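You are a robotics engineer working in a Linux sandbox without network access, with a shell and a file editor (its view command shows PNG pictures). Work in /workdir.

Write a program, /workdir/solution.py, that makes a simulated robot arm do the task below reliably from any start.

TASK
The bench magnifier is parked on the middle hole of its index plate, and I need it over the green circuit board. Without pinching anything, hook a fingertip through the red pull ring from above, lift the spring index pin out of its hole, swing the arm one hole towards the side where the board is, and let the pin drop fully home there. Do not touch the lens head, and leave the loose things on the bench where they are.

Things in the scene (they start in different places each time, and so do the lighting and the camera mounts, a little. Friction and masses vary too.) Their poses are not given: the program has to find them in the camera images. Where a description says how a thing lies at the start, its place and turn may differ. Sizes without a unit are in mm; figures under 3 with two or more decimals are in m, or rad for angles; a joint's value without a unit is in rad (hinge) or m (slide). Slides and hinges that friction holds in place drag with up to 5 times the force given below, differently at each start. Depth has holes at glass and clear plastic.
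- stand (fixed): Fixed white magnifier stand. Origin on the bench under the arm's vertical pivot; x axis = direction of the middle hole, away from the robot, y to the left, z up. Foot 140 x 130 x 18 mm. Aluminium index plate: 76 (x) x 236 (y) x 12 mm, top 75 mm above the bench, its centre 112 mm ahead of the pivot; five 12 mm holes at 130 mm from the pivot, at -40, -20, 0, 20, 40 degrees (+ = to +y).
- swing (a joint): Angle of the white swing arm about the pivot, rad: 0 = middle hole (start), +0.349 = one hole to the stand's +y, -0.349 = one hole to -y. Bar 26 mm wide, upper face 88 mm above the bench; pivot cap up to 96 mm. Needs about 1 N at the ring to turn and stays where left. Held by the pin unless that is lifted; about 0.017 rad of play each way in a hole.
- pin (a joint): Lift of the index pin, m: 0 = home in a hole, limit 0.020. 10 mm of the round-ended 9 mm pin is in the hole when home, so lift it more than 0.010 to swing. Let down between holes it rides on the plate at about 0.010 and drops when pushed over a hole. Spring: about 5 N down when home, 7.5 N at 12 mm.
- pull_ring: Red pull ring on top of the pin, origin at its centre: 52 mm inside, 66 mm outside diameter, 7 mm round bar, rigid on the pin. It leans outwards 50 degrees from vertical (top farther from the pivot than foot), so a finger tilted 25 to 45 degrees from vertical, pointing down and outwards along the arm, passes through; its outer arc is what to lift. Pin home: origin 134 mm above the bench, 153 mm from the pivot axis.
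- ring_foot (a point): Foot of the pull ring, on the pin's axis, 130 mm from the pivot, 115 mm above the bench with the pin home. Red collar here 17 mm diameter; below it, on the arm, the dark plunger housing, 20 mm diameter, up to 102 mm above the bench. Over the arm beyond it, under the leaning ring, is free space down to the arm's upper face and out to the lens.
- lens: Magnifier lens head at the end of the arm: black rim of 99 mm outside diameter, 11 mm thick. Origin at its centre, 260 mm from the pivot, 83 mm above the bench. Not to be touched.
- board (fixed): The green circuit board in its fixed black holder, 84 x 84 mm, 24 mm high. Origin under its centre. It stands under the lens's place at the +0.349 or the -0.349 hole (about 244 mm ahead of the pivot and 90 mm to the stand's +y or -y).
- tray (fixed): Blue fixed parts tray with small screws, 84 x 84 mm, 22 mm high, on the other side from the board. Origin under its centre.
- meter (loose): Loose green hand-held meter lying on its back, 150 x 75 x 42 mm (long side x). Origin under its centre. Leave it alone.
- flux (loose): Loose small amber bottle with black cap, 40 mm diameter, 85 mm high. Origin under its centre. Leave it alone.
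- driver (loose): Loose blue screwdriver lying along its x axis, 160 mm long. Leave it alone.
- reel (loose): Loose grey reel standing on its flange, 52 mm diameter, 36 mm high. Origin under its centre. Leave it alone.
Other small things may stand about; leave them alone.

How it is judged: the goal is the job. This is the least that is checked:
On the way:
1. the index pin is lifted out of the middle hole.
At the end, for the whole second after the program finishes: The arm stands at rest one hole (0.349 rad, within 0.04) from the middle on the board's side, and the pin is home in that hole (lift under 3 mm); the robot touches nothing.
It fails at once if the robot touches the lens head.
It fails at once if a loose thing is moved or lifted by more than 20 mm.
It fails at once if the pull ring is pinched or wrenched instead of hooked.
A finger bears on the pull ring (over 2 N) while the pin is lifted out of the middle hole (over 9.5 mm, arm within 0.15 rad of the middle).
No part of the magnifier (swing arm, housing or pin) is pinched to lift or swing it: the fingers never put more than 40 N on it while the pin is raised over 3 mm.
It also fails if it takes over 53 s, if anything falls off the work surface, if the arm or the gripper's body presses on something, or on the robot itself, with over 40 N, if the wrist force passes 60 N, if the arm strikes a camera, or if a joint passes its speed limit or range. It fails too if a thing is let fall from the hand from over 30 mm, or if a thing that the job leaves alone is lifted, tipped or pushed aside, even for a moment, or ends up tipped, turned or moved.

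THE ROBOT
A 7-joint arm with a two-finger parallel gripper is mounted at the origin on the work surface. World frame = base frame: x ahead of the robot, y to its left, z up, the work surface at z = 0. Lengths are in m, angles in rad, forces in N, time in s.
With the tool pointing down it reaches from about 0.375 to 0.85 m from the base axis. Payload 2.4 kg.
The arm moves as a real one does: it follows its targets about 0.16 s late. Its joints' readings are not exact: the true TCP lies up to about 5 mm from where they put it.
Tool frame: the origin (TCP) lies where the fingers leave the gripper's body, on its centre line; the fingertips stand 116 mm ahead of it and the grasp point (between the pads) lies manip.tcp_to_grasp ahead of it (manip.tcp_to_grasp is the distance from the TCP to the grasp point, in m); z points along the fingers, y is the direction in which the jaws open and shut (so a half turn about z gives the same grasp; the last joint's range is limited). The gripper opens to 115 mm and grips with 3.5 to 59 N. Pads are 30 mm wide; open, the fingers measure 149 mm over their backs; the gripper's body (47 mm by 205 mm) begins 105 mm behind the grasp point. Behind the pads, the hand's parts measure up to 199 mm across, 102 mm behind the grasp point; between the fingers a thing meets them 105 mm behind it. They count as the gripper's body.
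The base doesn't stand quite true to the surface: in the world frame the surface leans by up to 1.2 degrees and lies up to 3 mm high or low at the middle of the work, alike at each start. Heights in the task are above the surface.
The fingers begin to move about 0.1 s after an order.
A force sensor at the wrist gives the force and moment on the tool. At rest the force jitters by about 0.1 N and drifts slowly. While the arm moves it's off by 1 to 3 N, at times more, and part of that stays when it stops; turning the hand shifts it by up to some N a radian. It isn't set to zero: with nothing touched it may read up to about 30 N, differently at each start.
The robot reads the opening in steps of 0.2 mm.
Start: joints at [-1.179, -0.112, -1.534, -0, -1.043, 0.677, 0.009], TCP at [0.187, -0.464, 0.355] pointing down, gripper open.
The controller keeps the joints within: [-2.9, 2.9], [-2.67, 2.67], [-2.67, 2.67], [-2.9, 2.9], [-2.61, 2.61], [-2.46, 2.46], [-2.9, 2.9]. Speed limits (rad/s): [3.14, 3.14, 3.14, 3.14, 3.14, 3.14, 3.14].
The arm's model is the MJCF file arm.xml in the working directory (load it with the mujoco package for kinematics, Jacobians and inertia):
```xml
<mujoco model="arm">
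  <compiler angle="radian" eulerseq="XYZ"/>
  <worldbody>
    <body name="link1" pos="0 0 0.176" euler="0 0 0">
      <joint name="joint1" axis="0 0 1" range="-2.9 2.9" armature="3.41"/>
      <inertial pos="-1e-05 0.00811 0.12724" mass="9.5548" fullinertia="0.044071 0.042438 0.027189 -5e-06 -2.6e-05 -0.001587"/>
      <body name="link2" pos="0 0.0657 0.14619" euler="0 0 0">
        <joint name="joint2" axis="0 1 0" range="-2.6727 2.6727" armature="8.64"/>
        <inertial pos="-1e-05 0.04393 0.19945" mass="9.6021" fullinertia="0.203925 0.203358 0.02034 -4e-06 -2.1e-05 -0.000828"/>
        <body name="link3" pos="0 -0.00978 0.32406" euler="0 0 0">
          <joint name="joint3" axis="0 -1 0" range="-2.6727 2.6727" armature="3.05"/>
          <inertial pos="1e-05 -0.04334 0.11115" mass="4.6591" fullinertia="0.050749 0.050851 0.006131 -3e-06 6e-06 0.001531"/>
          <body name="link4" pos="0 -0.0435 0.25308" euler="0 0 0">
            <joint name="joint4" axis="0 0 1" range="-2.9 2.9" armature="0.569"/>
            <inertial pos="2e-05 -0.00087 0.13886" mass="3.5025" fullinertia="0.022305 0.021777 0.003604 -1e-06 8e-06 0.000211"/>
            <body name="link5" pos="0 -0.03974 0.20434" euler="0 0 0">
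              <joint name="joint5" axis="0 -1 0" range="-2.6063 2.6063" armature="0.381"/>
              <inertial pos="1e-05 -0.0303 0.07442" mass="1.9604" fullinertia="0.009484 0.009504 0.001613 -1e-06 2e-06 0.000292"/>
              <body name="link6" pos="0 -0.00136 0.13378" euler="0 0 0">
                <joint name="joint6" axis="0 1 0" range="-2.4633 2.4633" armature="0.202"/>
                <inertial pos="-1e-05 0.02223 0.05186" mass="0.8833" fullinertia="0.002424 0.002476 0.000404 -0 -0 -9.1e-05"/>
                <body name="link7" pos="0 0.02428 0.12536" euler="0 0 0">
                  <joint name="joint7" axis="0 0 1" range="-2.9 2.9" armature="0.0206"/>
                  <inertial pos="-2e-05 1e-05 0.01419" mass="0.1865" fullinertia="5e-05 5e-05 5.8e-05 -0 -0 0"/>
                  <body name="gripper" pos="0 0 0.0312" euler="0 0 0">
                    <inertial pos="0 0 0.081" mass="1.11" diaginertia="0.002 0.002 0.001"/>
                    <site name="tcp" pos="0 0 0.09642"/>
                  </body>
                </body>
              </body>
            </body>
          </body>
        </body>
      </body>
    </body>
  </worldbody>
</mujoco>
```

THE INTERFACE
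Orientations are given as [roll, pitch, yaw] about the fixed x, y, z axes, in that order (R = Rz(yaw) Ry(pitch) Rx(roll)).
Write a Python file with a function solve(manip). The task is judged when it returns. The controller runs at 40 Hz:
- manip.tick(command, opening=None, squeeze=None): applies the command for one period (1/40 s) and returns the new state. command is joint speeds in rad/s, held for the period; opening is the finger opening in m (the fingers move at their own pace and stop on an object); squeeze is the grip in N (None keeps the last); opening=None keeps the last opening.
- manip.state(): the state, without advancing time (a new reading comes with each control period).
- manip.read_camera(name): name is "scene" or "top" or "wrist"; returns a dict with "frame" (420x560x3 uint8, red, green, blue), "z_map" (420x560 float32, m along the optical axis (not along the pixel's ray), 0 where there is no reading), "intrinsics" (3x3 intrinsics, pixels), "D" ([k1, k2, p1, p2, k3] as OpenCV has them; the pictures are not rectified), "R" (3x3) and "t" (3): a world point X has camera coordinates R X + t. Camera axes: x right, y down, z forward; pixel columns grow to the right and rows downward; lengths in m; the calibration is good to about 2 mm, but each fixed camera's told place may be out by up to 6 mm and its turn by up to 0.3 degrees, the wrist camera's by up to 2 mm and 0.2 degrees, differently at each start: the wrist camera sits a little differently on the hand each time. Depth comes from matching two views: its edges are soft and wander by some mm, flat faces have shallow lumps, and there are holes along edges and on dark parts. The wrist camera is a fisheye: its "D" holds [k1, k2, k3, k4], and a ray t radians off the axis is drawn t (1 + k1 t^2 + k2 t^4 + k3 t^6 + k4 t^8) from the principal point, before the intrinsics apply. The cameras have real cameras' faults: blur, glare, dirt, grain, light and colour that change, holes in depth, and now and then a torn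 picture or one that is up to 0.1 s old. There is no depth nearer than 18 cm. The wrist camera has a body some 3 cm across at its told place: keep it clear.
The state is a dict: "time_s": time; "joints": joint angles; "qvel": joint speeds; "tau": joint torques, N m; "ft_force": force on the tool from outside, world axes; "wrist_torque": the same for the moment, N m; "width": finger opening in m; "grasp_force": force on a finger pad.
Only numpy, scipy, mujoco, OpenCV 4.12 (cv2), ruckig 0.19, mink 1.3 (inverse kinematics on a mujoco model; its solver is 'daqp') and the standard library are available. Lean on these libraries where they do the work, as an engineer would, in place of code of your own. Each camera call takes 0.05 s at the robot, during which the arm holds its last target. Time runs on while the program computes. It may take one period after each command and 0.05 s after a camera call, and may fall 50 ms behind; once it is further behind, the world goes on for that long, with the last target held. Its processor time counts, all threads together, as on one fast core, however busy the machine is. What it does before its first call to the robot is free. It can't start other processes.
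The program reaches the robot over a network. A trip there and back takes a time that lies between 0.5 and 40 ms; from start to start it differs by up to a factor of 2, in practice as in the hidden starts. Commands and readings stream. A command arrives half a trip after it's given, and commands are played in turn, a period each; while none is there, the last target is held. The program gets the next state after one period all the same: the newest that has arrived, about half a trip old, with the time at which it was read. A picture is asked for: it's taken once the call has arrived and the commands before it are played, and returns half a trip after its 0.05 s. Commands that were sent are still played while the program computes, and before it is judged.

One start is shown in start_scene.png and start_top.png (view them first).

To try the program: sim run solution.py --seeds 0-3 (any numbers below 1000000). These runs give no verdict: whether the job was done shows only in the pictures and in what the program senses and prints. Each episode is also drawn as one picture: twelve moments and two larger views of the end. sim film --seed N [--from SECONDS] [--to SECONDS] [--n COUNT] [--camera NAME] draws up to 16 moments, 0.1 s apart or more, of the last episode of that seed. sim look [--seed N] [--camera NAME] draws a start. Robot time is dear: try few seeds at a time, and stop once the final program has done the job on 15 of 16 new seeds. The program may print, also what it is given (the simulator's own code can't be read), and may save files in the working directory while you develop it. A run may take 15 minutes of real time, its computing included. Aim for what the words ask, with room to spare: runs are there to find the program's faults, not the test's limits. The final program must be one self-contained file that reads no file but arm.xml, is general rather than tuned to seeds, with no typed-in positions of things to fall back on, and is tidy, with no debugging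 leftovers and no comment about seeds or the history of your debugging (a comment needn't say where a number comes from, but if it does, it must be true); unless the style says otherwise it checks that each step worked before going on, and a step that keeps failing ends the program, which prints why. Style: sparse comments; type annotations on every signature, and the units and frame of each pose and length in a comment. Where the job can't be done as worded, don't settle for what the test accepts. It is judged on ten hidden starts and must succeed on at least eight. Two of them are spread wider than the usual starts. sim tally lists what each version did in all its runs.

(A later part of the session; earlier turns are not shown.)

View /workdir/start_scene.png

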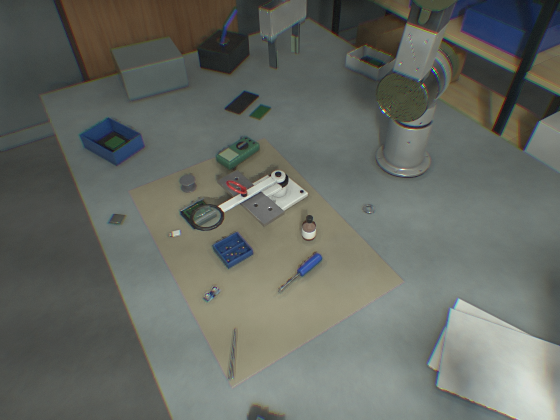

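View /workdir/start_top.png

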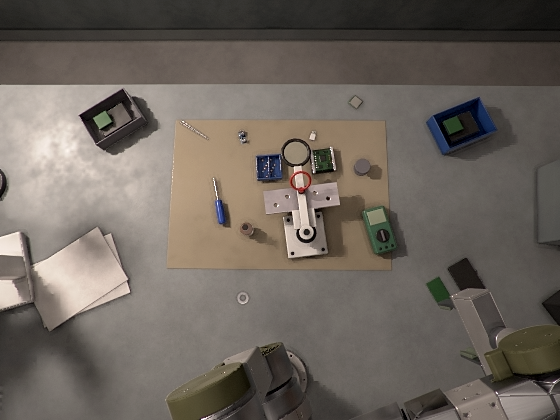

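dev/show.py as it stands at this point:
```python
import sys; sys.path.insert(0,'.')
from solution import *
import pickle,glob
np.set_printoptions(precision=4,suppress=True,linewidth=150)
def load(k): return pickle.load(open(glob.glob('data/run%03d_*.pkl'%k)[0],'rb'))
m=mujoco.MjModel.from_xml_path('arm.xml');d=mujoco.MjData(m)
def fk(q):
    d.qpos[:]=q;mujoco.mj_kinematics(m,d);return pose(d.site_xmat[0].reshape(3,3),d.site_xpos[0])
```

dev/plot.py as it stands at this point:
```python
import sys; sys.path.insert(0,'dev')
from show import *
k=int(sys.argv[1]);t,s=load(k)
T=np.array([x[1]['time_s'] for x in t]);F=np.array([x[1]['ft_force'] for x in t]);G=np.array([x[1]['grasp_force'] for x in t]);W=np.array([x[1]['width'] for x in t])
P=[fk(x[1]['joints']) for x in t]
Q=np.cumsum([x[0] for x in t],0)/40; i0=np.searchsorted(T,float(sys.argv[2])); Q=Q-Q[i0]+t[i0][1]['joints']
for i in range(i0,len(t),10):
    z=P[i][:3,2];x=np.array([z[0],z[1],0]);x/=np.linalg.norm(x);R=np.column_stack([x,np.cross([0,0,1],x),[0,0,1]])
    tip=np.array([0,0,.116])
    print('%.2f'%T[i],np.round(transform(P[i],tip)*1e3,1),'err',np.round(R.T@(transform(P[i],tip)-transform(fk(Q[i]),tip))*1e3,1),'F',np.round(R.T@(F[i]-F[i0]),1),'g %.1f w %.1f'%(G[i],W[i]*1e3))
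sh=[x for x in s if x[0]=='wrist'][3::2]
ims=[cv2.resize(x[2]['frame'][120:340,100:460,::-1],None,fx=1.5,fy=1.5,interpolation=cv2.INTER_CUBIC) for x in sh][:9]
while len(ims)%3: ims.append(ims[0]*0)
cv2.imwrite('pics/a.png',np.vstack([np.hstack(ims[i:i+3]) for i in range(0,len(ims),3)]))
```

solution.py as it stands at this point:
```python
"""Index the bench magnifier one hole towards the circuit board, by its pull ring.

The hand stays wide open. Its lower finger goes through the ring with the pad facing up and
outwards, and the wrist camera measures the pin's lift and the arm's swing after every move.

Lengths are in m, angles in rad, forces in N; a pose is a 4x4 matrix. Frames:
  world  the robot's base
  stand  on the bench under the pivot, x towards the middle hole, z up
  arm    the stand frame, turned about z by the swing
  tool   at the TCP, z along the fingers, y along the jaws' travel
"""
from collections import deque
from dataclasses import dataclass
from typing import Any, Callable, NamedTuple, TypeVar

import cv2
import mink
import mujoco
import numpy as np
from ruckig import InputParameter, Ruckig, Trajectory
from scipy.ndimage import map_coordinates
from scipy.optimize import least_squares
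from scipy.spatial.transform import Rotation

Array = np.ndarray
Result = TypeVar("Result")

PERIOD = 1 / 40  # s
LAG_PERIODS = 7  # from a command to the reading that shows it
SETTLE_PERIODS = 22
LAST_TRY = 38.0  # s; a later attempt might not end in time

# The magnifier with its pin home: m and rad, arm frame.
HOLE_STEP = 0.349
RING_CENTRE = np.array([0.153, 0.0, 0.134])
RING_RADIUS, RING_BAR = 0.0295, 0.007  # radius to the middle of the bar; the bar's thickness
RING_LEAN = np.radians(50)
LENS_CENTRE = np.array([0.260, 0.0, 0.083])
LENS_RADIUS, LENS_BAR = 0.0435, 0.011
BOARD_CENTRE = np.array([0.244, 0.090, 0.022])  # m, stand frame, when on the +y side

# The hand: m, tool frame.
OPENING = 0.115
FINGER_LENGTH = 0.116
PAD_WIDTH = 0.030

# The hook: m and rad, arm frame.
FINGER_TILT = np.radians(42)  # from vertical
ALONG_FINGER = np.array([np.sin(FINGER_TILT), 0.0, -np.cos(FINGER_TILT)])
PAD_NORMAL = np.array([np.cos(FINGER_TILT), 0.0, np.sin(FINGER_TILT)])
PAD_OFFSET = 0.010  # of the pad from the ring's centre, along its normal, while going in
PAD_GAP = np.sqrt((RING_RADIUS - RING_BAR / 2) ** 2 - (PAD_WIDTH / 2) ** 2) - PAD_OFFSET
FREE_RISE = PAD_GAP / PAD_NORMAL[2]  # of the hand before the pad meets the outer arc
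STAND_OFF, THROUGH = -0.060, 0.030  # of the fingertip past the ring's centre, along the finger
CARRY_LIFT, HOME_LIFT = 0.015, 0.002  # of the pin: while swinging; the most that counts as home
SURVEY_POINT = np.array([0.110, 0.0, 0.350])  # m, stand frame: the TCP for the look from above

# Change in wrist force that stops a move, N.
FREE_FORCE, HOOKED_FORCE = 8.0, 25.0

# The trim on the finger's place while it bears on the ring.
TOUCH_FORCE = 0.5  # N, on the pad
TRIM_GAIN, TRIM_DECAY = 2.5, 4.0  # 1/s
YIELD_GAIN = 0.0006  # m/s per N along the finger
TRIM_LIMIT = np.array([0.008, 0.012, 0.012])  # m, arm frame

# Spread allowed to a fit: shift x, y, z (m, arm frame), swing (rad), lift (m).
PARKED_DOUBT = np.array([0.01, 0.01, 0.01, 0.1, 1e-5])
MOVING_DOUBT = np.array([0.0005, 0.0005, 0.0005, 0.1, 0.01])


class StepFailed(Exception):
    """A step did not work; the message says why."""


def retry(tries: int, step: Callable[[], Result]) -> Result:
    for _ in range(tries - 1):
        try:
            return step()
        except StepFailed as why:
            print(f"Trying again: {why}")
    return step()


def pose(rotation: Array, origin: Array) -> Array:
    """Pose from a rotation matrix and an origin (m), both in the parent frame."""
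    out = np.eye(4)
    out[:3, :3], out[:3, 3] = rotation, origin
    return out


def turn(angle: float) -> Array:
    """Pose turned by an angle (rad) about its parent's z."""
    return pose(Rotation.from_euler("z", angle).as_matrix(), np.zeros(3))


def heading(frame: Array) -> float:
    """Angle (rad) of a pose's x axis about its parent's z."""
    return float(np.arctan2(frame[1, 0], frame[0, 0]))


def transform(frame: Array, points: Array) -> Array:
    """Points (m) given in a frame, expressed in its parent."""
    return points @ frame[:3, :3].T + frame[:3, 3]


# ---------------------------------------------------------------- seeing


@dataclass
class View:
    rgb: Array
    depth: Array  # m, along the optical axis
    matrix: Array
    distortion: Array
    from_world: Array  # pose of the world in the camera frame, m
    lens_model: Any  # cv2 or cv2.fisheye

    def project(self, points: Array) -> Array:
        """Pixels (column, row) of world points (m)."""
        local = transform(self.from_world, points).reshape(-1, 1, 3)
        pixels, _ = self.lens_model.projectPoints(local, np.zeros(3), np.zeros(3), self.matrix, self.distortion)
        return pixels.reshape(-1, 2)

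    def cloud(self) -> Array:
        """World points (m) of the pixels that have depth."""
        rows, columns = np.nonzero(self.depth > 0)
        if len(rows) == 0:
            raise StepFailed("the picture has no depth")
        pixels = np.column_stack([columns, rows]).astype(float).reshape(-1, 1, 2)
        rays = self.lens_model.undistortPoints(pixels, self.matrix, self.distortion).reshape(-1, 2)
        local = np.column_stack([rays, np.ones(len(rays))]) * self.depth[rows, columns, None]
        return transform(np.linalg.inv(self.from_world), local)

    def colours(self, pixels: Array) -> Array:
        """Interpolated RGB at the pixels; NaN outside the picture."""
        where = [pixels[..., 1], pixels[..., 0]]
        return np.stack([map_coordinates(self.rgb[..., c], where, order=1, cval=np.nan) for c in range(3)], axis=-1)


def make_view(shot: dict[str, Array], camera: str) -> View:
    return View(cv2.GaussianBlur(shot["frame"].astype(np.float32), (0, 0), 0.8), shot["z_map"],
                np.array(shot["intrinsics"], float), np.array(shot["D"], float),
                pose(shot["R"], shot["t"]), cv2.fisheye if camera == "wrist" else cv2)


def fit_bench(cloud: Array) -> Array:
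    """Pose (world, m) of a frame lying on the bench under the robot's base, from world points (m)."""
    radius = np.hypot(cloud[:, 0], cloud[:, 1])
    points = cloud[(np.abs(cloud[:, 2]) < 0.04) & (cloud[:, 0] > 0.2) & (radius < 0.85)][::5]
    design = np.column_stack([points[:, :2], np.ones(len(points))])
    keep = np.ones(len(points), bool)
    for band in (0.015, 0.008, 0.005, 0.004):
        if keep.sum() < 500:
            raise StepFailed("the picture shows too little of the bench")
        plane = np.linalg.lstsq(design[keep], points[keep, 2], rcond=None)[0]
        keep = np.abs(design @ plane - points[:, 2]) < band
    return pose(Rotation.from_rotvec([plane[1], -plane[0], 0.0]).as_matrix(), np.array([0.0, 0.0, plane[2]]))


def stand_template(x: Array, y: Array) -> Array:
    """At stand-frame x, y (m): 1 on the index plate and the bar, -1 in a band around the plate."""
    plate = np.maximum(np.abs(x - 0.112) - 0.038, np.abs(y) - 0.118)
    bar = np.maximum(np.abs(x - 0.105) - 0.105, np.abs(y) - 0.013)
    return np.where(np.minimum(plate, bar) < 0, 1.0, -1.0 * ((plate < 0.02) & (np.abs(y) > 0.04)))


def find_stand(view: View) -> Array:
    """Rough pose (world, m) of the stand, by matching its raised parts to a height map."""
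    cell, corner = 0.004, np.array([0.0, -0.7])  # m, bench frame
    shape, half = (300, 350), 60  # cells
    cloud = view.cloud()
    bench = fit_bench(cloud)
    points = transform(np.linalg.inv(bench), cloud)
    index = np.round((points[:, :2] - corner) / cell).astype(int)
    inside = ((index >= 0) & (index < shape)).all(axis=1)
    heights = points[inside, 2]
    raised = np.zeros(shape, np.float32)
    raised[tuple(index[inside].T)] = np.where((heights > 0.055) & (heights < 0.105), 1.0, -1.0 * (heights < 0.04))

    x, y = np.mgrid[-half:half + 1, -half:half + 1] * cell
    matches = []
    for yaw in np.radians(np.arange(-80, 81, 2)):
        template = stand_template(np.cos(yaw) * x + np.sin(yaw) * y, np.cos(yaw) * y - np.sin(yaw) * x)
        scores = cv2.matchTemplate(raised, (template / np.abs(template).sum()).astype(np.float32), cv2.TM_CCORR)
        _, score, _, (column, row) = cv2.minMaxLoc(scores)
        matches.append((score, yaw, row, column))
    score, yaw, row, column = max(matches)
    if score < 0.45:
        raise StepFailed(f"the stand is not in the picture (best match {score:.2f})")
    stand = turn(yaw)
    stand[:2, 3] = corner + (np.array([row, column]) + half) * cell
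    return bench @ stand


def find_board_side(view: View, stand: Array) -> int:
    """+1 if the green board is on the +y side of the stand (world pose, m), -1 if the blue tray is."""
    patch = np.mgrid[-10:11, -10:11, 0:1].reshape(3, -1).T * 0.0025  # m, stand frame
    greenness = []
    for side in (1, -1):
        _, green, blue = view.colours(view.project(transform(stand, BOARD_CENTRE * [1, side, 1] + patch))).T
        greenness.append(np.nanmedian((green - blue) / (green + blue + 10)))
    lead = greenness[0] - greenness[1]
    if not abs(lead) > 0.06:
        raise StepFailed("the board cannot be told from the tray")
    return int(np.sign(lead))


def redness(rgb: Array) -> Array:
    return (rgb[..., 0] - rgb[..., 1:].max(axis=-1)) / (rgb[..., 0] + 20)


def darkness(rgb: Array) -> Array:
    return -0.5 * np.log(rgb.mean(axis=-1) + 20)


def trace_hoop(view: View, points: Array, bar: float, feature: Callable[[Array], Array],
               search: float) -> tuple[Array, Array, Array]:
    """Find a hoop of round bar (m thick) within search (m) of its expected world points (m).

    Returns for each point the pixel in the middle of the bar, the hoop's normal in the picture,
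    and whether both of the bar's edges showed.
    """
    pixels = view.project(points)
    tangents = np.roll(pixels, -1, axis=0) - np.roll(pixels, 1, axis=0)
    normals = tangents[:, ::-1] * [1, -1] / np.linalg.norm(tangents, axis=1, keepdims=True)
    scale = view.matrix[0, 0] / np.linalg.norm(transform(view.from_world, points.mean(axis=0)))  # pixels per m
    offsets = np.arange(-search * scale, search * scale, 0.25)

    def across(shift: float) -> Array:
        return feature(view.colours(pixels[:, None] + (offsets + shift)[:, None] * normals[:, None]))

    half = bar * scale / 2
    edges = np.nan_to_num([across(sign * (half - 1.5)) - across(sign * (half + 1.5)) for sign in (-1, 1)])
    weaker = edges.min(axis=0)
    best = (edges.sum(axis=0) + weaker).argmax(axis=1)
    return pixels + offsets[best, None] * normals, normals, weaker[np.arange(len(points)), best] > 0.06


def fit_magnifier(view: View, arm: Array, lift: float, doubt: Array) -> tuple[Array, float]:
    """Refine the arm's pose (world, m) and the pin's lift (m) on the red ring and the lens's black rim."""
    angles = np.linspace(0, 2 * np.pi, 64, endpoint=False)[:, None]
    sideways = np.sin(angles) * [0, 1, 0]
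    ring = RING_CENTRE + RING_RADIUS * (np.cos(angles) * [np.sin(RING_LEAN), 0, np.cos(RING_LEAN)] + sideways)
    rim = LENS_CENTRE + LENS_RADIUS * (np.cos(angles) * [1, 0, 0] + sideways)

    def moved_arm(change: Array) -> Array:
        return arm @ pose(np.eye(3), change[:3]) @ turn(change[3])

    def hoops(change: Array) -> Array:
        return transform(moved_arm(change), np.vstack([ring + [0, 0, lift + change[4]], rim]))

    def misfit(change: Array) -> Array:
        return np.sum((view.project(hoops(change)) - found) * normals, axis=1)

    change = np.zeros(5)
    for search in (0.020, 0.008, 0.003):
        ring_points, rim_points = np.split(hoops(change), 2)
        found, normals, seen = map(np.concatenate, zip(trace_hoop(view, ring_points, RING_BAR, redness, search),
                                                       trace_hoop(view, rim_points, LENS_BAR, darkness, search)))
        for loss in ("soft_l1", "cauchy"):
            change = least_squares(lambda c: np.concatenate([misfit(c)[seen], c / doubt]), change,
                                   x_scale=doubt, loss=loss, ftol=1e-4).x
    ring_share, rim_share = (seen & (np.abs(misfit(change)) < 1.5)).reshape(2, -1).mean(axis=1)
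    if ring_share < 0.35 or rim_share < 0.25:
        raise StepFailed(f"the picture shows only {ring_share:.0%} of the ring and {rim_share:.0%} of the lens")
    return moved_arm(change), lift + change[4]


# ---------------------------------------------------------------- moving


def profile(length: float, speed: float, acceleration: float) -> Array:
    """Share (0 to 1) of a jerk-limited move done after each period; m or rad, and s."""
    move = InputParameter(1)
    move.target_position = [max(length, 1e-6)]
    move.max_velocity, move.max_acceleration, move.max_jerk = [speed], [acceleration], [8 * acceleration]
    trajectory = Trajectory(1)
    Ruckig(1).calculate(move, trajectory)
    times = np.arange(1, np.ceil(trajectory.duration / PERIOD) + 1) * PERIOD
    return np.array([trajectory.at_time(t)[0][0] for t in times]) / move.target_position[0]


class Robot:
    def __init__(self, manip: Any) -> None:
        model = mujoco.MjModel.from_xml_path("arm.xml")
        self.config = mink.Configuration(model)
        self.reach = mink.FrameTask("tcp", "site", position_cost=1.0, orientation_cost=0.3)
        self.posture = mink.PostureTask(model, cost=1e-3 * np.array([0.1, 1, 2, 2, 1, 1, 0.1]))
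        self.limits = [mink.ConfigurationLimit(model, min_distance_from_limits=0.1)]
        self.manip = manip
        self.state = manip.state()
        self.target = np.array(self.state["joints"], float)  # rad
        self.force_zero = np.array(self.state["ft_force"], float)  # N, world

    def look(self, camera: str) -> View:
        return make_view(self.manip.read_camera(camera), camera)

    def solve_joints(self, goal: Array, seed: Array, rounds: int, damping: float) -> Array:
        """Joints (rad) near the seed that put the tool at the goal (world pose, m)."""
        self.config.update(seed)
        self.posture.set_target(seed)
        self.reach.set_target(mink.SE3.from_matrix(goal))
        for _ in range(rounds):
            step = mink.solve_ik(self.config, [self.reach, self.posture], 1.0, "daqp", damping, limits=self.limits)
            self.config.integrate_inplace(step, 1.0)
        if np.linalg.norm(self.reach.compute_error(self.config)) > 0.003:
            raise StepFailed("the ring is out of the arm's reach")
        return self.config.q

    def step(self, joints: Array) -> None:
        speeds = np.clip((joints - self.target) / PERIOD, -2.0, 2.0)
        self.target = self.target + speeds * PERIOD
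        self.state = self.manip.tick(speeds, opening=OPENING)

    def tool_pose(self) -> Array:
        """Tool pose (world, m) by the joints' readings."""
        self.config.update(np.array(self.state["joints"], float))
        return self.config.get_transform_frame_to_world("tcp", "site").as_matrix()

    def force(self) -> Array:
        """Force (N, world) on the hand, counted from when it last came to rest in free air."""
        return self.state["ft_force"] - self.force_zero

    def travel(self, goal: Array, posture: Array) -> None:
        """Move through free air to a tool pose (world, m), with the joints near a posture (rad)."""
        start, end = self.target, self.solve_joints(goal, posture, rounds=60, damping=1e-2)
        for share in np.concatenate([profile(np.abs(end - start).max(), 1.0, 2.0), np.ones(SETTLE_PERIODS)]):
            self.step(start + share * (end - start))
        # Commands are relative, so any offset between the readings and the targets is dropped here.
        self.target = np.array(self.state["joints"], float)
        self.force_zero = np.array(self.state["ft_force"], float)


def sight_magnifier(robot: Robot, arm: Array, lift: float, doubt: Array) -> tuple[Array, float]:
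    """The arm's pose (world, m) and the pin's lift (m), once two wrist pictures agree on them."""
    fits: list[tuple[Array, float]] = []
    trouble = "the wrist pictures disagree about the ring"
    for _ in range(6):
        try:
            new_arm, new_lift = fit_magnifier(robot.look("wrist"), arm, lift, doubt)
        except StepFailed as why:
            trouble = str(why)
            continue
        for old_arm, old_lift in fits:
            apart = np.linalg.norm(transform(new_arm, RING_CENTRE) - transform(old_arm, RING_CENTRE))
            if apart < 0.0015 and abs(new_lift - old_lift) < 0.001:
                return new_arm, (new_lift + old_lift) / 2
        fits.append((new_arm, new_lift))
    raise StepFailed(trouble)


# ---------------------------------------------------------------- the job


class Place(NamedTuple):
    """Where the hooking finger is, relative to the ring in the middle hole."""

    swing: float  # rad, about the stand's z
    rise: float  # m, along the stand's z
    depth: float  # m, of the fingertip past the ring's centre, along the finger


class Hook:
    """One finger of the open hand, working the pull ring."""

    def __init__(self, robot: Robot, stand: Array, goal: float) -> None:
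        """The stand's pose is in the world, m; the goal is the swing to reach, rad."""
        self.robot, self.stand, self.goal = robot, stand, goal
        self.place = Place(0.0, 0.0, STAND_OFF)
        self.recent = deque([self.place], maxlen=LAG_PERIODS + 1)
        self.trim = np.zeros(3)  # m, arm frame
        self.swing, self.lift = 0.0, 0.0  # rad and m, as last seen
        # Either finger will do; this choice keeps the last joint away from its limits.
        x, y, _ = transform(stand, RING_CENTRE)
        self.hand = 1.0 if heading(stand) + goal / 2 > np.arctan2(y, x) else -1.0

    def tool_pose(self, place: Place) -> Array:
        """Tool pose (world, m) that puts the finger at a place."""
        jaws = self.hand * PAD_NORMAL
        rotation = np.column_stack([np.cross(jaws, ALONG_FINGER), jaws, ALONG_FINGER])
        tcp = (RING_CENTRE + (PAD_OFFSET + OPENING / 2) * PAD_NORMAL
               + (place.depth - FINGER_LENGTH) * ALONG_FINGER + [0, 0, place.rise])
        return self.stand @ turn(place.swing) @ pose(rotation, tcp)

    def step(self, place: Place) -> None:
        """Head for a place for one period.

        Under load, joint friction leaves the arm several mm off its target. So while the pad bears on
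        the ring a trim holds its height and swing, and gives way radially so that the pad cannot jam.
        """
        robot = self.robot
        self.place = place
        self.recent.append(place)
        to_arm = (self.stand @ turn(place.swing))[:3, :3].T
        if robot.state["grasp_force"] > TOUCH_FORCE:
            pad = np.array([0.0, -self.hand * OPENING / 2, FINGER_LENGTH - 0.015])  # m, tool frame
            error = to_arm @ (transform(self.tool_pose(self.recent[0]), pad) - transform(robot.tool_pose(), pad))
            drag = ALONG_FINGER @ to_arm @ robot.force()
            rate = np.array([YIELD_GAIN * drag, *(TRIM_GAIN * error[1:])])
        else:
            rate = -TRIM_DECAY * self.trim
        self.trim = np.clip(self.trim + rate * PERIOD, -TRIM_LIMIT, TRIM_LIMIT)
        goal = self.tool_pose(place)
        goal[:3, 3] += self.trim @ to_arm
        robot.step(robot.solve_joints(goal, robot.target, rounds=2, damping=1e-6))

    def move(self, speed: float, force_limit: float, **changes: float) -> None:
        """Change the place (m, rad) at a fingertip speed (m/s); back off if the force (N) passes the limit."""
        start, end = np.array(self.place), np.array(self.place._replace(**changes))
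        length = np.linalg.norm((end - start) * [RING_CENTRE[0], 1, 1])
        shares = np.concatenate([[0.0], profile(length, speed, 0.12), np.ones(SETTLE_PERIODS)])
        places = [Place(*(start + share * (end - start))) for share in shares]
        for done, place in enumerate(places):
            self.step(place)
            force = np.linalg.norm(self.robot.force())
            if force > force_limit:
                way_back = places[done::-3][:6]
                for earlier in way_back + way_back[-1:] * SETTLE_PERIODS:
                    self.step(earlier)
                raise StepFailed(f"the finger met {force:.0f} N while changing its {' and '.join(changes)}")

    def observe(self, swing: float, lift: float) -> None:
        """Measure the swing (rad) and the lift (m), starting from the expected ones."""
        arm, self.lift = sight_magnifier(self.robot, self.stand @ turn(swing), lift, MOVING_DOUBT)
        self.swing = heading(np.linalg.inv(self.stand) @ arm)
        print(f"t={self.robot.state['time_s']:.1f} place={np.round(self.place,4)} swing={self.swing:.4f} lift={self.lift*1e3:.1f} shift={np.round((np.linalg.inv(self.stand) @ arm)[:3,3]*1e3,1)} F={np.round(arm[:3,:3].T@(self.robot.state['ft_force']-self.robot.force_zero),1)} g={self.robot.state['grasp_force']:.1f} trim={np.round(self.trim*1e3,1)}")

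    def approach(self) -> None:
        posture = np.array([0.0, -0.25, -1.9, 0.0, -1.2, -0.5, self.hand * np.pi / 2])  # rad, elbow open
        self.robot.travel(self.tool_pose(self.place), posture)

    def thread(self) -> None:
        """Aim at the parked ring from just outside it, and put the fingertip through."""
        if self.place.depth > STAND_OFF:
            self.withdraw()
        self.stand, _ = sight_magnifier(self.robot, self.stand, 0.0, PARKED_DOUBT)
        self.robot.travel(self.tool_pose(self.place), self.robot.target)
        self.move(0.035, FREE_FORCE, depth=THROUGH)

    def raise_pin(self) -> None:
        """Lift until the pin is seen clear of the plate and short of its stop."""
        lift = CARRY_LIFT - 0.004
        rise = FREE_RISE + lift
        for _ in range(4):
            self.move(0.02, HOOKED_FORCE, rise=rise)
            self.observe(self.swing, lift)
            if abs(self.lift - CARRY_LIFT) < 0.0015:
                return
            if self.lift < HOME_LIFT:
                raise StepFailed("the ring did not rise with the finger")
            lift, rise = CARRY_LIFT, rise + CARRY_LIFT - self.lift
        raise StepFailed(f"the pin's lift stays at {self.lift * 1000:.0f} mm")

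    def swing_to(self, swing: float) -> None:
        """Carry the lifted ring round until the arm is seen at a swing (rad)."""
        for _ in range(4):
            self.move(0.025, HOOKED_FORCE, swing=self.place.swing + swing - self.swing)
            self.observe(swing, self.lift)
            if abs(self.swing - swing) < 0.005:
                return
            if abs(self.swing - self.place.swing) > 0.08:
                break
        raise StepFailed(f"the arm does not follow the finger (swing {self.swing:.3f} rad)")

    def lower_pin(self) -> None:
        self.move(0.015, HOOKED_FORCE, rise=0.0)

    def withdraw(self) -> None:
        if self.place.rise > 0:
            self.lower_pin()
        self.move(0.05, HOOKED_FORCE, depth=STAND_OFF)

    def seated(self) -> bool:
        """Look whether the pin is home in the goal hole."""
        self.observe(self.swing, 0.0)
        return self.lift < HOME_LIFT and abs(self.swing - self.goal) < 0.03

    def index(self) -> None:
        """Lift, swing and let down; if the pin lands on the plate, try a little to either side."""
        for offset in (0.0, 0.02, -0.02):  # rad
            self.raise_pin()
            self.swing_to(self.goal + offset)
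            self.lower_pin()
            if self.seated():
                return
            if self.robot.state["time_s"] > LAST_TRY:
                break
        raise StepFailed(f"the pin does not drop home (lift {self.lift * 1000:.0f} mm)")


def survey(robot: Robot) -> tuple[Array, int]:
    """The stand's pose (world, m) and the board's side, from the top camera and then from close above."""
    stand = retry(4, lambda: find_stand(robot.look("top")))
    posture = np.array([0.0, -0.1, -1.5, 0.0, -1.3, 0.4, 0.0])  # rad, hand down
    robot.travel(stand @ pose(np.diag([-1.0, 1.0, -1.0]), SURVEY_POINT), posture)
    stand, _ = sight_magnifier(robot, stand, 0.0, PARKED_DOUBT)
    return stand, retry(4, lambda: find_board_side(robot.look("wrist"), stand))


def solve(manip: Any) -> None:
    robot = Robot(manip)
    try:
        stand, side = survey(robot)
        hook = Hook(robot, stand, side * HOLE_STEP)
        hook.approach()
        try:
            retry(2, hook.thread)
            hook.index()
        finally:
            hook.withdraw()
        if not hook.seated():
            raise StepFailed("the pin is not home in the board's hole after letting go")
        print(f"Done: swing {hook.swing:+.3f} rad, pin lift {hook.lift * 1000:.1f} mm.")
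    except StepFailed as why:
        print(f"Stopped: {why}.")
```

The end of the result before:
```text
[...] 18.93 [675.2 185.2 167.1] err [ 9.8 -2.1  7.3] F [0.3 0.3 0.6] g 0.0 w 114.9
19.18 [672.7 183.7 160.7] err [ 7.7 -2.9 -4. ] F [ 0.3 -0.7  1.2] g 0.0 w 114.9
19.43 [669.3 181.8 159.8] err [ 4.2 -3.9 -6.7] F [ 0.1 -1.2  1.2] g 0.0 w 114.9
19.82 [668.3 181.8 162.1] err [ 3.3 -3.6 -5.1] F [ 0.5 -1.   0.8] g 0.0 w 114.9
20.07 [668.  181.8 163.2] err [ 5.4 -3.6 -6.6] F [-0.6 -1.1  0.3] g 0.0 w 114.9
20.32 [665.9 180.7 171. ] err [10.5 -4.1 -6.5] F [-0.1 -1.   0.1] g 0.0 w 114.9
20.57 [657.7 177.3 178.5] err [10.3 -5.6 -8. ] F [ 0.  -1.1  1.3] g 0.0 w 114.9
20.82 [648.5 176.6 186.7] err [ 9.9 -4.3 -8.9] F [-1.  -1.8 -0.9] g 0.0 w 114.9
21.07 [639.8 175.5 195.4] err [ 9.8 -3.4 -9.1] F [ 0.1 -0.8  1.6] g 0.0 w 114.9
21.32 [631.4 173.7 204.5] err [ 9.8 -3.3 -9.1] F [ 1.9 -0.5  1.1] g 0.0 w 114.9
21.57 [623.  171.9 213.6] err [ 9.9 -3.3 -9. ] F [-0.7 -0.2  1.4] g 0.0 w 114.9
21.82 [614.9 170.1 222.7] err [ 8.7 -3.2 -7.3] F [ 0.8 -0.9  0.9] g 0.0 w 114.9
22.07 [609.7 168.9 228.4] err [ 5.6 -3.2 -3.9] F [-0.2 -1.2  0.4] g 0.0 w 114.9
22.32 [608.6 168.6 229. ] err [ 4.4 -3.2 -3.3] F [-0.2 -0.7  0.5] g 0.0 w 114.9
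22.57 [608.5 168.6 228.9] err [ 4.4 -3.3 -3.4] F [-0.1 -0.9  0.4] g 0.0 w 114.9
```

```bash
cd /workdir; python dev/plot.py 5 9.6 | cut -c1-100 | sed -n 14,48p
```

```text
13.03 [ 686.  -128.9  192.6] err [-3.8 -0.7 -6. ] F [-5.9 -0.5 -8.1] g 4.6 w 115.2
13.28 [ 686.  -128.9  194.5] err [-4.1 -0.7 -5.1] F [-6.4 -0.2 -8.5] g 4.9 w 115.2
13.53 [ 686.  -128.8  195.1] err [-4.3 -0.6 -4.9] F [-6.4 -0.5 -8.6] g 5.0 w 115.2
13.94 [ 686.1 -128.7  195.5] err [-4.5  0.1 -4.7] F [-6.4 -0.5 -8.8] g 5.0 w 115.2
14.19 [ 685.7 -130.7  195.6] err [-4.7  5.6 -4.5] F [-6.7  1.7 -8.7] g 5.1 w 115.2
14.44 [ 683.3 -140.6  196.7] err [-4.6  4.2 -2.9] F [-8.9 -0.  -8.5] g 6.0 w 115.2
14.69 [ 680.9 -149.1  198.5] err [-4.3  4.1  0.3] F [-12.7   1.  -10.2] g 6.9 w 115.2
14.94 [ 678.1 -157.5  197.7] err [-4.   4.2  1.6] F [-13.6   0.5  -9.7] g 7.1 w 115.2
15.19 [ 674.9 -165.8  196. ] err [-3.6  4.4  1. ] F [-13.2   0.5  -9.6] g 7.1 w 115.2
15.44 [ 671.3 -174.   195.4] err [-3.2  4.7  0.8] F [-14.    0.5  -8.1] g 7.2 w 115.2
15.69 [ 667.3 -181.9  195.3] err [-2.7  5.2  0.9] F [-14.3  -0.2  -8.4] g 7.2 w 115.2
15.94 [ 663.  -189.7  195.3] err [-2.4  5.8  1.2] F [-13.1   0.2  -9.5] g 7.2 w 115.2
16.19 [ 658.5 -197.3  195.4] err [-2.1  4.3  1.5] F [-14.1  -0.4  -9.4] g 7.2 w 115.2
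16.44 [ 656.1 -201.1  195.3] err [-1.9  0.6  1.6] F [-13.   -0.1  -8.8] g 7.0 w 115.2
16.69 [ 655.7 -201.7  195. ] err [-1.5 -0.2  1.5] F [-12.1   0.2  -8.4] g 6.7 w 115.2
17.10 [ 655.5 -201.6  194.9] err [-1.4 -0.5  1.3] F [-11.1  -0.4  -8.8] g 6.4 w 115.2
17.35 [ 655.5 -201.6  194.9] err [-1.3 -0.7  3.8] F [-10.7  -0.2  -8.2] g 6.3 w 115.2
17.60 [ 655.3 -201.7  192.7] err [-1.3 -1.2  6.2] F [-9.1  0.3 -7.9] g 5.6 w 115.2
17.85 [ 655.4 -201.7  188.5] err [-1.2 -1.5  6.7] F [-8.9  0.3 -6.8] g 5.2 w 115.2
18.10 [ 655.5 -201.7  184.1] err [-1.  -1.8  6.7] F [-8.7 -0.5 -5.9] g 5.0 w 115.2
18.35 [ 655.7 -201.6  180.3] err [-0.6 -2.   6.9] F [-8.6 -1.3 -5.9] g 4.9 w 115.2
18.60 [ 657.1 -201.7  178.7] err [ 1.4 -1.6  9.9] F [-11.4  -1.7   0.7] g 3.9 w 115.2
18.85 [ 659.4 -201.2  176.6] err [ 4.1  0.7 13.5] F [-5.5 -2.   0. ] g 2.1 w 114.9
19.10 [ 661.1 -200.1  169.8] err [4.4 3.2 9.7] F [ 0.7  0.8 -0.2] g 0.0 w 114.9
19.35 [ 658.  -200.1  162.3] err [0.4 1.2 1.5] F [-0.1  0.4  0.5] g 0.0 w 114.9
19.60 [ 656.7 -200.4  159.3] err [-1.   0.2 -2. ] F [-0.1 -0.3 -0.2] g 0.0 w 114.9
19.85 [ 657.3 -200.7  160.7] err [-0.5  0.2 -1.2] F [ 0.1 -0.4 -0.5] g 0.0 w 114.9
20.10 [ 657.8 -201.   161.8] err [ 0.   0.2 -0.3] F [-0.1  0.2 -0.5] g 0.0 w 114.9
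20.52 [ 658.1 -200.3  161.7] err [ 1.   0.9 -1.6] F [-0.1  0.2 -0.3] g 0.0 w 114.9
20.77 [ 656.7 -200.3  163.6] err [ 5.7  0.1 -6.1] F [ 0.  -0.2 -1. ] g 0.0 w 114.9
21.02 [ 651.7 -197.5  175. ] err [ 8.4 -0.1 -3.8] F [-0.2 -0.3 -0.1] g 0.0 w 114.9
21.27 [ 643.1 -191.9  182.2] err [ 6.6  0.1 -5.8] F [-0.7  0.2  0.1] g 0.0 w 114.9
21.52 [ 635.6 -187.1  190.8] err [ 6.2  0.2 -6.3] F [-0.7  0.  -0.1] g 0.0 w 114.9
21.77 [ 628.3 -182.6  199.9] err [ 6.1  0.1 -6.5] F [-0.   0.2 -0.4] g 0.0 w 114.9
22.02 [ 621.1 -178.1  209. ] err [ 6.1  0.1 -6.5] F [-0.   1.5  0. ] g 0.0 w 114.9
```

```bash
cd /workdir; python - <<'E'
s=open('solution.py').read()
s=s.replace("""            rate = np.array([YIELD_GAIN * drag, *(TRIM_GAIN * error[1:])])
""","""            rate = TRIM_GAIN * error + [YIELD_GAIN * drag, 0.0, 0.0]
""")
s=s.replace("""TRIM_GAIN, TRIM_DECAY = 2.5, 4.0  # 1/s
YIELD_GAIN = 0.0006  # m/s per N along the finger
""","""TRIM_GAIN = np.array([1.0, 2.5, 2.5])  # 1/s, arm frame
TRIM_DECAY = 4.0  # 1/s, once the pad is free
YIELD_GAIN = 0.001  # m/s per N along the finger
""")
s=s.replace("""    def lower_pin(self) -> None:
        self.move(0.015, HOOKED_FORCE, rise=0.0)
""","""    def lower_pin(self) -> None:
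        \"\"\"Let the ring down, then take the pad off it along the pad's normal so that it does not drag.\"\"\"
        self.move(0.015, HOOKED_FORCE, rise=min(self.place.rise, max(self.place.rise - self.lift, FREE_RISE)))
        self.move(0.02, HOOKED_FORCE, rise=0.0, depth=THROUGH + FREE_RISE * ALONG_FINGER[2])
""")
s=s.replace("""        lift = CARRY_LIFT - 0.004
""","""        if self.place.depth < THROUGH:
            self.move(0.035, FREE_FORCE, depth=THROUGH)
        lift = CARRY_LIFT - 0.004
""")
s=s.replace("""        places = [Place(*(start + share * (end - start))) for share in shares]""","""        places = [Place(*((1 - share) * start + share * end)) for share in shares]""")
open('solution.py','w').write(s)
E
cat solution.py dev/log.py > dev/t.py; sim run dev/t.py --seeds 6-11 | cut -c1-170
```

```text
seed 6: ran (28.47 s, 0.27 s of it while the program computed)
  peaks (forces smoothed over 0.04 s; joint_speed as a share of its limit): {'wrist_N': 14.52, 'joint_speed': 0.32}
  printed:
    t=13.0 place=[0.     0.0278 0.03  ] swing=-0.0014 lift=4.4 shift=[ 0.3 -0.1 -0. ] F=[-6.4 -1.3 -6.3] g=4.4 trim=[3.1 2.1 2.2]
    t=14.5 place=[0.     0.0384 0.03  ] swing=0.0014 lift=13.4 shift=[ 0.2 -0.3  0.1] F=[-8.8 -2.  -7.9] g=5.9 trim=[5.  5.8 6.3]
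    t=15.6 place=[0.   0.04 0.03] swing=0.0034 lift=15.6 shift=[ 0.2 -0.3  0.1] F=[-9.9 -2.  -8.6] g=6.3 trim=[6.3 6.7 6.6]
    t=18.7 place=[0.3456 0.04   0.03  ] swing=0.3627 lift=14.4 shift=[ 0.8 -1.5  0.7] F=[-11.9  -1.3  -8.3] g=6.8 trim=[7.7 1.3 8.5]
    t=19.9 place=[0.3319 0.04   0.03  ] swing=0.3515 lift=14.8 shift=[ 0.8 -1.5  0.6] F=[-10.2   1.1  -8.4] g=6.0 trim=[ 8.  -0.2  7.9]
    t=24.1 place=[0.3319 0.     0.0175] swing=0.3444 lift=-0.5 shift=[ 1.  -1.7  0.4] F=[-0.2  0.6  0.1] g=0.0 trim=[-0.  0. -0.]
    t=26.9 place=[ 0.3319  0.     -0.06  ] swing=0.3411 lift=-0.8 shift=[ 1.  -0.1  0.2] F=[-0.2  0.6 -0.1] g=0.0 trim=[-0.  0. -0.]
    Done: swing +0.341 rad, pin lift -0.8 mm.
    saved data/run009_31301.pkl
seed 7: ran (25.58 s, 0.23 s of it while the program computed)
  peaks (forces smoothed over 0.04 s; joint_speed as a share of its limit): {'wrist_N': 16.61, 'joint_speed': 0.32}
  printed:
    t=12.0 place=[0.     0.0278 0.03  ] swing=-0.0070 lift=10.4 shift=[-0.5  0.4  0.8] F=[-6.6  1.5 -7.5] g=4.6 trim=[2.7 2.2 1.7]
    t=13.2 place=[0.     0.0324 0.03  ] swing=-0.0092 lift=14.5 shift=[-0.5  0.2  0.7] F=[-9.   1.9 -8.4] g=5.5 trim=[3.6 5.6 2.4]
    t=16.4 place=[-0.3398  0.0324  0.03  ] swing=-0.3424 lift=13.0 shift=[-0.4  0.4  0.5] F=[-8.9  2.4 -7.9] g=5.4 trim=[-0.7 -2.9 -3.3]
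    t=17.4 place=[-0.3465  0.0324  0.03  ] swing=-0.3504 lift=12.9 shift=[-0.5  0.3  0.7] F=[-8.8  2.  -8.2] g=5.4 trim=[-0.4 -2.5 -2.5]
    t=21.3 place=[-0.3465  0.      0.0175] swing=-0.3387 lift=-0.3 shift=[-0.2  0.2  0.3] F=[-0.3  0.5 -0.1] g=0.0 trim=[-0.  0. -0.]
    t=24.1 place=[-0.3465  0.     -0.06  ] swing=-0.3397 lift=-0.3 shift=[-0.3  0.1 -0.1] F=[-0.4  0.5 -0.8] g=0.0 trim=[-0.  0. -0.]
    Done: swing -0.340 rad, pin lift -0.3 mm.
    saved data/run007_58656.pkl
seed 8: ran (26.95 s, 0.24 s of it while the program computed)
  peaks (forces smoothed over 0.04 s; joint_speed as a share of its limit): {'wrist_N': 18.14, 'joint_speed': 0.32}
  printed:
    t=12.8 place=[0.     0.0278 0.03  ] swing=0.0036 lift=7.4 shift=[ 0.  -0.4  0.1] F=[-6.  -0.8 -6.4] g=4.2 trim=[3.1 0.8 2.6]
    t=14.2 place=[0.     0.0354 0.03  ] swing=0.0060 lift=14.3 shift=[-0.1 -0.7  0.1] F=[-7.6 -1.  -8.2] g=5.2 trim=[5.7 1.5 5.2]
    t=17.4 place=[0.343  0.0354 0.03  ] swing=0.3578 lift=14.2 shift=[ 0.4 -1.6  0.2] F=[-12.   -2.5  -7.7] g=6.8 trim=[4.4 1.4 3. ]
    t=18.5 place=[0.3342 0.0354 0.03  ] swing=0.3444 lift=14.0 shift=[ 0.5 -1.7  0.1] F=[-10.2  -0.8  -8.2] g=5.8 trim=[ 4.  -0.8  2.2]
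    t=22.6 place=[0.3342 0.     0.0175] swing=0.3431 lift=-0.1 shift=[ 0.7 -1.6  0.2] F=[ 0.5 -0.6 -0.2] g=0.0 trim=[-0.  0. -0.]
    t=25.4 place=[ 0.3342  0.     -0.06  ] swing=0.3404 lift=0.1 shift=[ 0.4 -0.4  0.1] F=[ 0.5 -0.6  0. ] g=0.0 trim=[-0.  0. -0.]
    Done: swing +0.340 rad, pin lift 0.1 mm.
    saved data/run008_43839.pkl
seed 9: ran (24.67 s, 0.33 s of it while the program computed)
  peaks (forces smoothed over 0.04 s; joint_speed as a share of its limit): {'wrist_N': 16.96, 'joint_speed': 0.32}
  printed:
    t=11.7 place=[0.     0.0278 0.03  ] swing=0.0062 lift=6.9 shift=[-0.3 -0.3  0.1] F=[-6.6 -2.2 -6.7] g=4.4 trim=[ 2.6 -1.7  1.9]
    t=13.1 place=[0.     0.0359 0.03  ] swing=0.0084 lift=14.2 shift=[-0.3 -0.2  0.2] F=[-7.6 -0.8 -7.8] g=4.8 trim=[ 4.2 -6.6  3.6]
    t=16.3 place=[0.3406 0.0359 0.03  ] swing=0.3470 lift=11.9 shift=[ 0.2 -1.3  0.3] F=[-9.8 -2.3 -7.5] g=6.1 trim=[ 0.4  3.7 -2.2]
    t=20.3 place=[0.3406 0.     0.0175] swing=0.3432 lift=-1.3 shift=[ 0.2 -1.2  0.3] F=[ 0.2  0.4 -0.1] g=0.0 trim=[-0. -0. -0.]
    t=23.1 place=[ 0.3406  0.     -0.06  ] swing=0.3417 lift=-1.0 shift=[ 0.4 -0.4  0. ] F=[-0.2  0.2  0.1] g=0.0 trim=[-0. -0. -0.]
    Done: swing +0.342 rad, pin lift -1.0 mm.
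    saved data/run006_10507.pkl
seed 10: ran (25.42 s, 0.29 s of it while the program computed)
  peaks (forces smoothed over 0.04 s; joint_speed as a share of its limit): {'wrist_N': 18.59, 'joint_speed': 0.32}
  printed:
    t=12.4 place=[0.     0.0278 0.03  ] swing=-0.0008 lift=7.7 shift=[-0.3 -0.5  0.5] F=[-6.3 -0.2 -6.5] g=4.4 trim=[ 3.8 -0.8  2.8]
    t=13.8 place=[0.     0.0351 0.03  ] swing=-0.0032 lift=13.7 shift=[-0.4 -0.3  0.7] F=[-8.1  0.4 -8.3] g=5.5 trim=[ 6.5 -1.8  5. ]
    t=17.0 place=[-0.3458  0.0351  0.03  ] swing=-0.3508 lift=13.3 shift=[-1.2 -0.4  0.2] F=[-13.3  -0.3  -7.8] g=7.0 trim=[ 5.1 -0.1  2.4]
    t=21.0 place=[-0.3458  0.      0.0175] swing=-0.3404 lift=-1.0 shift=[-0.8 -0.7 -0.2] F=[ 0.5 -0.8  0.3] g=0.0 trim=[-0.1 -0.  -0.1]
    t=23.9 place=[-0.3458  0.     -0.06  ] swing=-0.3414 lift=-1.0 shift=[-0.9 -0.1 -0.2] F=[ 0.6 -0.8 -0. ] g=0.0 trim=[-0. -0. -0.]
    Done: swing -0.341 rad, pin lift -1.0 mm.
    saved data/run010_39190.pkl
seed 11: ran (26.68 s, 0.33 s of it while the program computed)
  peaks (forces smoothed over 0.04 s; joint_speed as a share of its limit): {'wrist_N': 13.45, 'joint_speed': 0.32}
  printed:
    t=11.9 place=[0.     0.0278 0.03  ] swing=0.0015 lift=12.3 shift=[ 0.  -1.   1.1] F=[-7.2  2.6 -7.9] g=5.0 trim=[3.5 3.  2.3]
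    t=13.0 place=[0.     0.0305 0.03  ] swing=-0.0013 lift=14.0 shift=[-0.  -1.   1.1] F=[-7.5  1.7 -8.1] g=4.9 trim=[4.6 6.3 1.6]
    t=16.2 place=[0.3503 0.0305 0.03  ] swing=0.3580 lift=12.6 shift=[ 1.2 -0.3  1.1] F=[-6.9  0.6 -8. ] g=4.8 trim=[8.  3.2 5.6]
    t=17.3 place=[0.3413 0.0305 0.03  ] swing=0.3355 lift=12.7 shift=[ 1.2 -0.4  1.2] F=[-7.9  1.9 -8. ] g=5.4 trim=[8.  0.5 5.2]
    t=18.5 place=[0.3548 0.0305 0.03  ] swing=0.3442 lift=12.6 shift=[ 1.  -0.2  1.3] F=[-7.3 -1.5 -8.1] g=4.3 trim=[8.  4.3 5.2]
    t=22.3 place=[0.3548 0.     0.0175] swing=0.3609 lift=-1.9 shift=[ 1.5 -0.3  0.8] F=[-0.5  0.3  0.2] g=0.0 trim=[-0.   0.1 -0.1]
    t=25.2 place=[ 0.3548  0.     -0.06  ] swing=0.3601 lift=-1.7 shift=[1.5 0.2 0.8] F=[-0.6 -0.2  0.2] g=0.0 trim=[-0.  0. -0.]
    Done: swing +0.360 rad, pin lift -1.7 mm.
    saved data/run011_3666.pkl
seed 6 drawn, picture: /workdir/pics/film_13_6.png
seed 7 drawn, picture: /workdir/pics/film_13_7.png
seed 8 drawn, picture: /workdir/pics/film_13_8.png
seed 9 drawn, picture: /workdir/pics/film_13_9.png
seed 10 drawn, picture: /workdir/pics/film_13_10.png
seed 11 drawn, picture: /workdir/pics/film_13_11.png
6 run
```

```bash
cd /workdir; cat > dev/margins.py <<'E'
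import sys,time; sys.path.insert(0,'dev')
from show import *
import solution as S_
src=open('solution.py').read().replace("    if score < ","    STAT['score']=score\n    if score < ").replace("    if not abs(lead)","    STAT['green']=np.round(greenness,2)\n    if not abs(lead)").replace("    if ring_share <","    STAT['share']=(round(float(ring_share),2),round(float(rim_share),2))\n    if ring_share <")
STAT={};exec(src)
ks=[int(f[8:11]) for f in sorted(glob.glob('data/run*_*.pkl'))]
if __name__=='__main__':
  ims=[];torn=[]
  for k in [k for k in ks if k>=int(sys.argv[1])]:
    t,s=load(k);w=[x for x in s if x[0]=='wrist']
    S0=find_stand(make_view(s[0][2],'top'));v=make_view(w[0][2],'wrist')
    S,_=fit_magnifier(v,aim_at_ring(v,S0) if 'aim_at_ring' in globals() else S0,0,PARKED_DOUBT);find_board_side(v,S)
    diffs=[np.abs(cv2.blur(a[2]['frame'].astype('f4')-b[2]['frame'],(15,3))).mean((1,2)).max() for a,b in zip(w,w[1:]) if a[1]==b[1]]
    print(k,'pivot',S[:2,3].round(3),'yaw %.2f'%heading(S),'coarse err',((transform(S0,RING_CENTRE)-transform(S,RING_CENTRE))*1e3).round(0),'%.1f'%np.degrees(heading(S0)-heading(S)),STAT,len(w),np.round(diffs,0).max())
    for a,b in zip(w,w[1:]):
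        if a[1]==b[1] and np.abs(cv2.blur(a[2]['frame'].astype('f4')-b[2]['frame'],(15,3))).mean((1,2)).max()>9: torn.append(np.hstack([a[2]['frame'],b[2]['frame']]))
    ims.append(cv2.resize(np.hstack([w[0][2]['frame'],w[-3][2]['frame']]),None,fx=.5,fy=.5,interpolation=cv2.INTER_AREA))
  while len(ims)%3: ims.append(ims[0]*0)
  cv2.imwrite('pics/a.png',np.vstack([np.hstack(ims[i:i+3]) for i in range(0,len(ims),3)])[...,::-1])
  print(len(torn))
  if torn: cv2.imwrite('pics/b.png',np.vstack(torn[:3])[...,::-1])
E
python dev/margins.py 0
```

View /workdir/pics/a.png

```text
0 pivot [ 0.455 -0.016] yaw 0.23 coarse err [1. 9. 4.] -1.2 {'score': 0.7238472104072571, 'share': (0.94, 0.45), 'green': array([-0.15,  0.1 ], dtype=float32)} 6 1.0
1 pivot [ 0.422 -0.141] yaw 0.04 coarse err [ 6. -2.  4.] -2.5 {'score': 0.7606329917907715, 'share': (0.95, 0.38), 'green': array([-0.16,  0.1 ], dtype=float32)} 6 17.0
2 pivot [ 0.42  -0.038] yaw -0.22 coarse err [12.  3. 11.] 0.5 {'score': 0.7778879404067993, 'share': (0.94, 0.41), 'green': array([-0.07,  0.11], dtype=float32)} 6 14.0
3 pivot [ 0.471 -0.08 ] yaw -0.22 coarse err [ 4. -1. -6.] -1.7 {'score': 0.7522209882736206, 'share': (0.95, 0.72), 'green': array([-0.13,  0.14], dtype=float32)} 17 11.0
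4 pivot [0.452 0.132] yaw -0.12 coarse err [ 8.  6. -1.] 0.8 {'score': 0.7046015858650208, 'share': (0.94, 0.84), 'green': array([ 0.11, -0.18], dtype=float32)} 15 14.0
5 pivot [ 0.471 -0.079] yaw -0.22 coarse err [ 4. -1. -6.] -1.6 {'score': 0.7522209882736206, 'share': (0.95, 0.72), 'green': array([-0.13,  0.14], dtype=float32)} 15 13.0
6 pivot [ 0.41  -0.112] yaw 0.13 coarse err [13.  5.  1.] 0.5 {'score': 0.7610092759132385, 'share': (0.95, 0.86), 'green': array([ 0.09, -0.13], dtype=float32)} 15 12.0
7 pivot [0.443 0.102] yaw -0.14 coarse err [5. 3. 5.] 0.1 {'score': 0.7684312462806702, 'share': (0.94, 0.78), 'green': array([-0.19,  0.09], dtype=float32)} 17 10.0
8 pivot [0.417 0.087] yaw 0.14 coarse err [ 7.  2. -2.] 0.3 {'score': 0.7723897695541382, 'share': (0.94, 0.8), 'green': array([ 0.1 , -0.14], dtype=float32)} 17 19.0
9 pivot [0.448 0.058] yaw -0.06 coarse err [ 4.  7. -4.] 1.7 {'score': 0.7738567590713501, 'share': (0.94, 0.77), 'green': array([ 0.1 , -0.13], dtype=float32)} 19 24.0
10 pivot [ 0.42  -0.146] yaw -0.18 coarse err [ 8. -2. -3.] 0.1 {'score': 0.7806930541992188, 'share': (0.94, 0.72), 'green': array([-0.15,  0.13], dtype=float32)} 15 16.0
11 pivot [0.419 0.043] yaw -0.25 coarse err [2. 6. 2.] 2.1 {'score': 0.7773921489715576, 'share': (0.95, 0.78), 'green': array([ 0.15, -0.17], dtype=float32)} 19 12.0
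28
```

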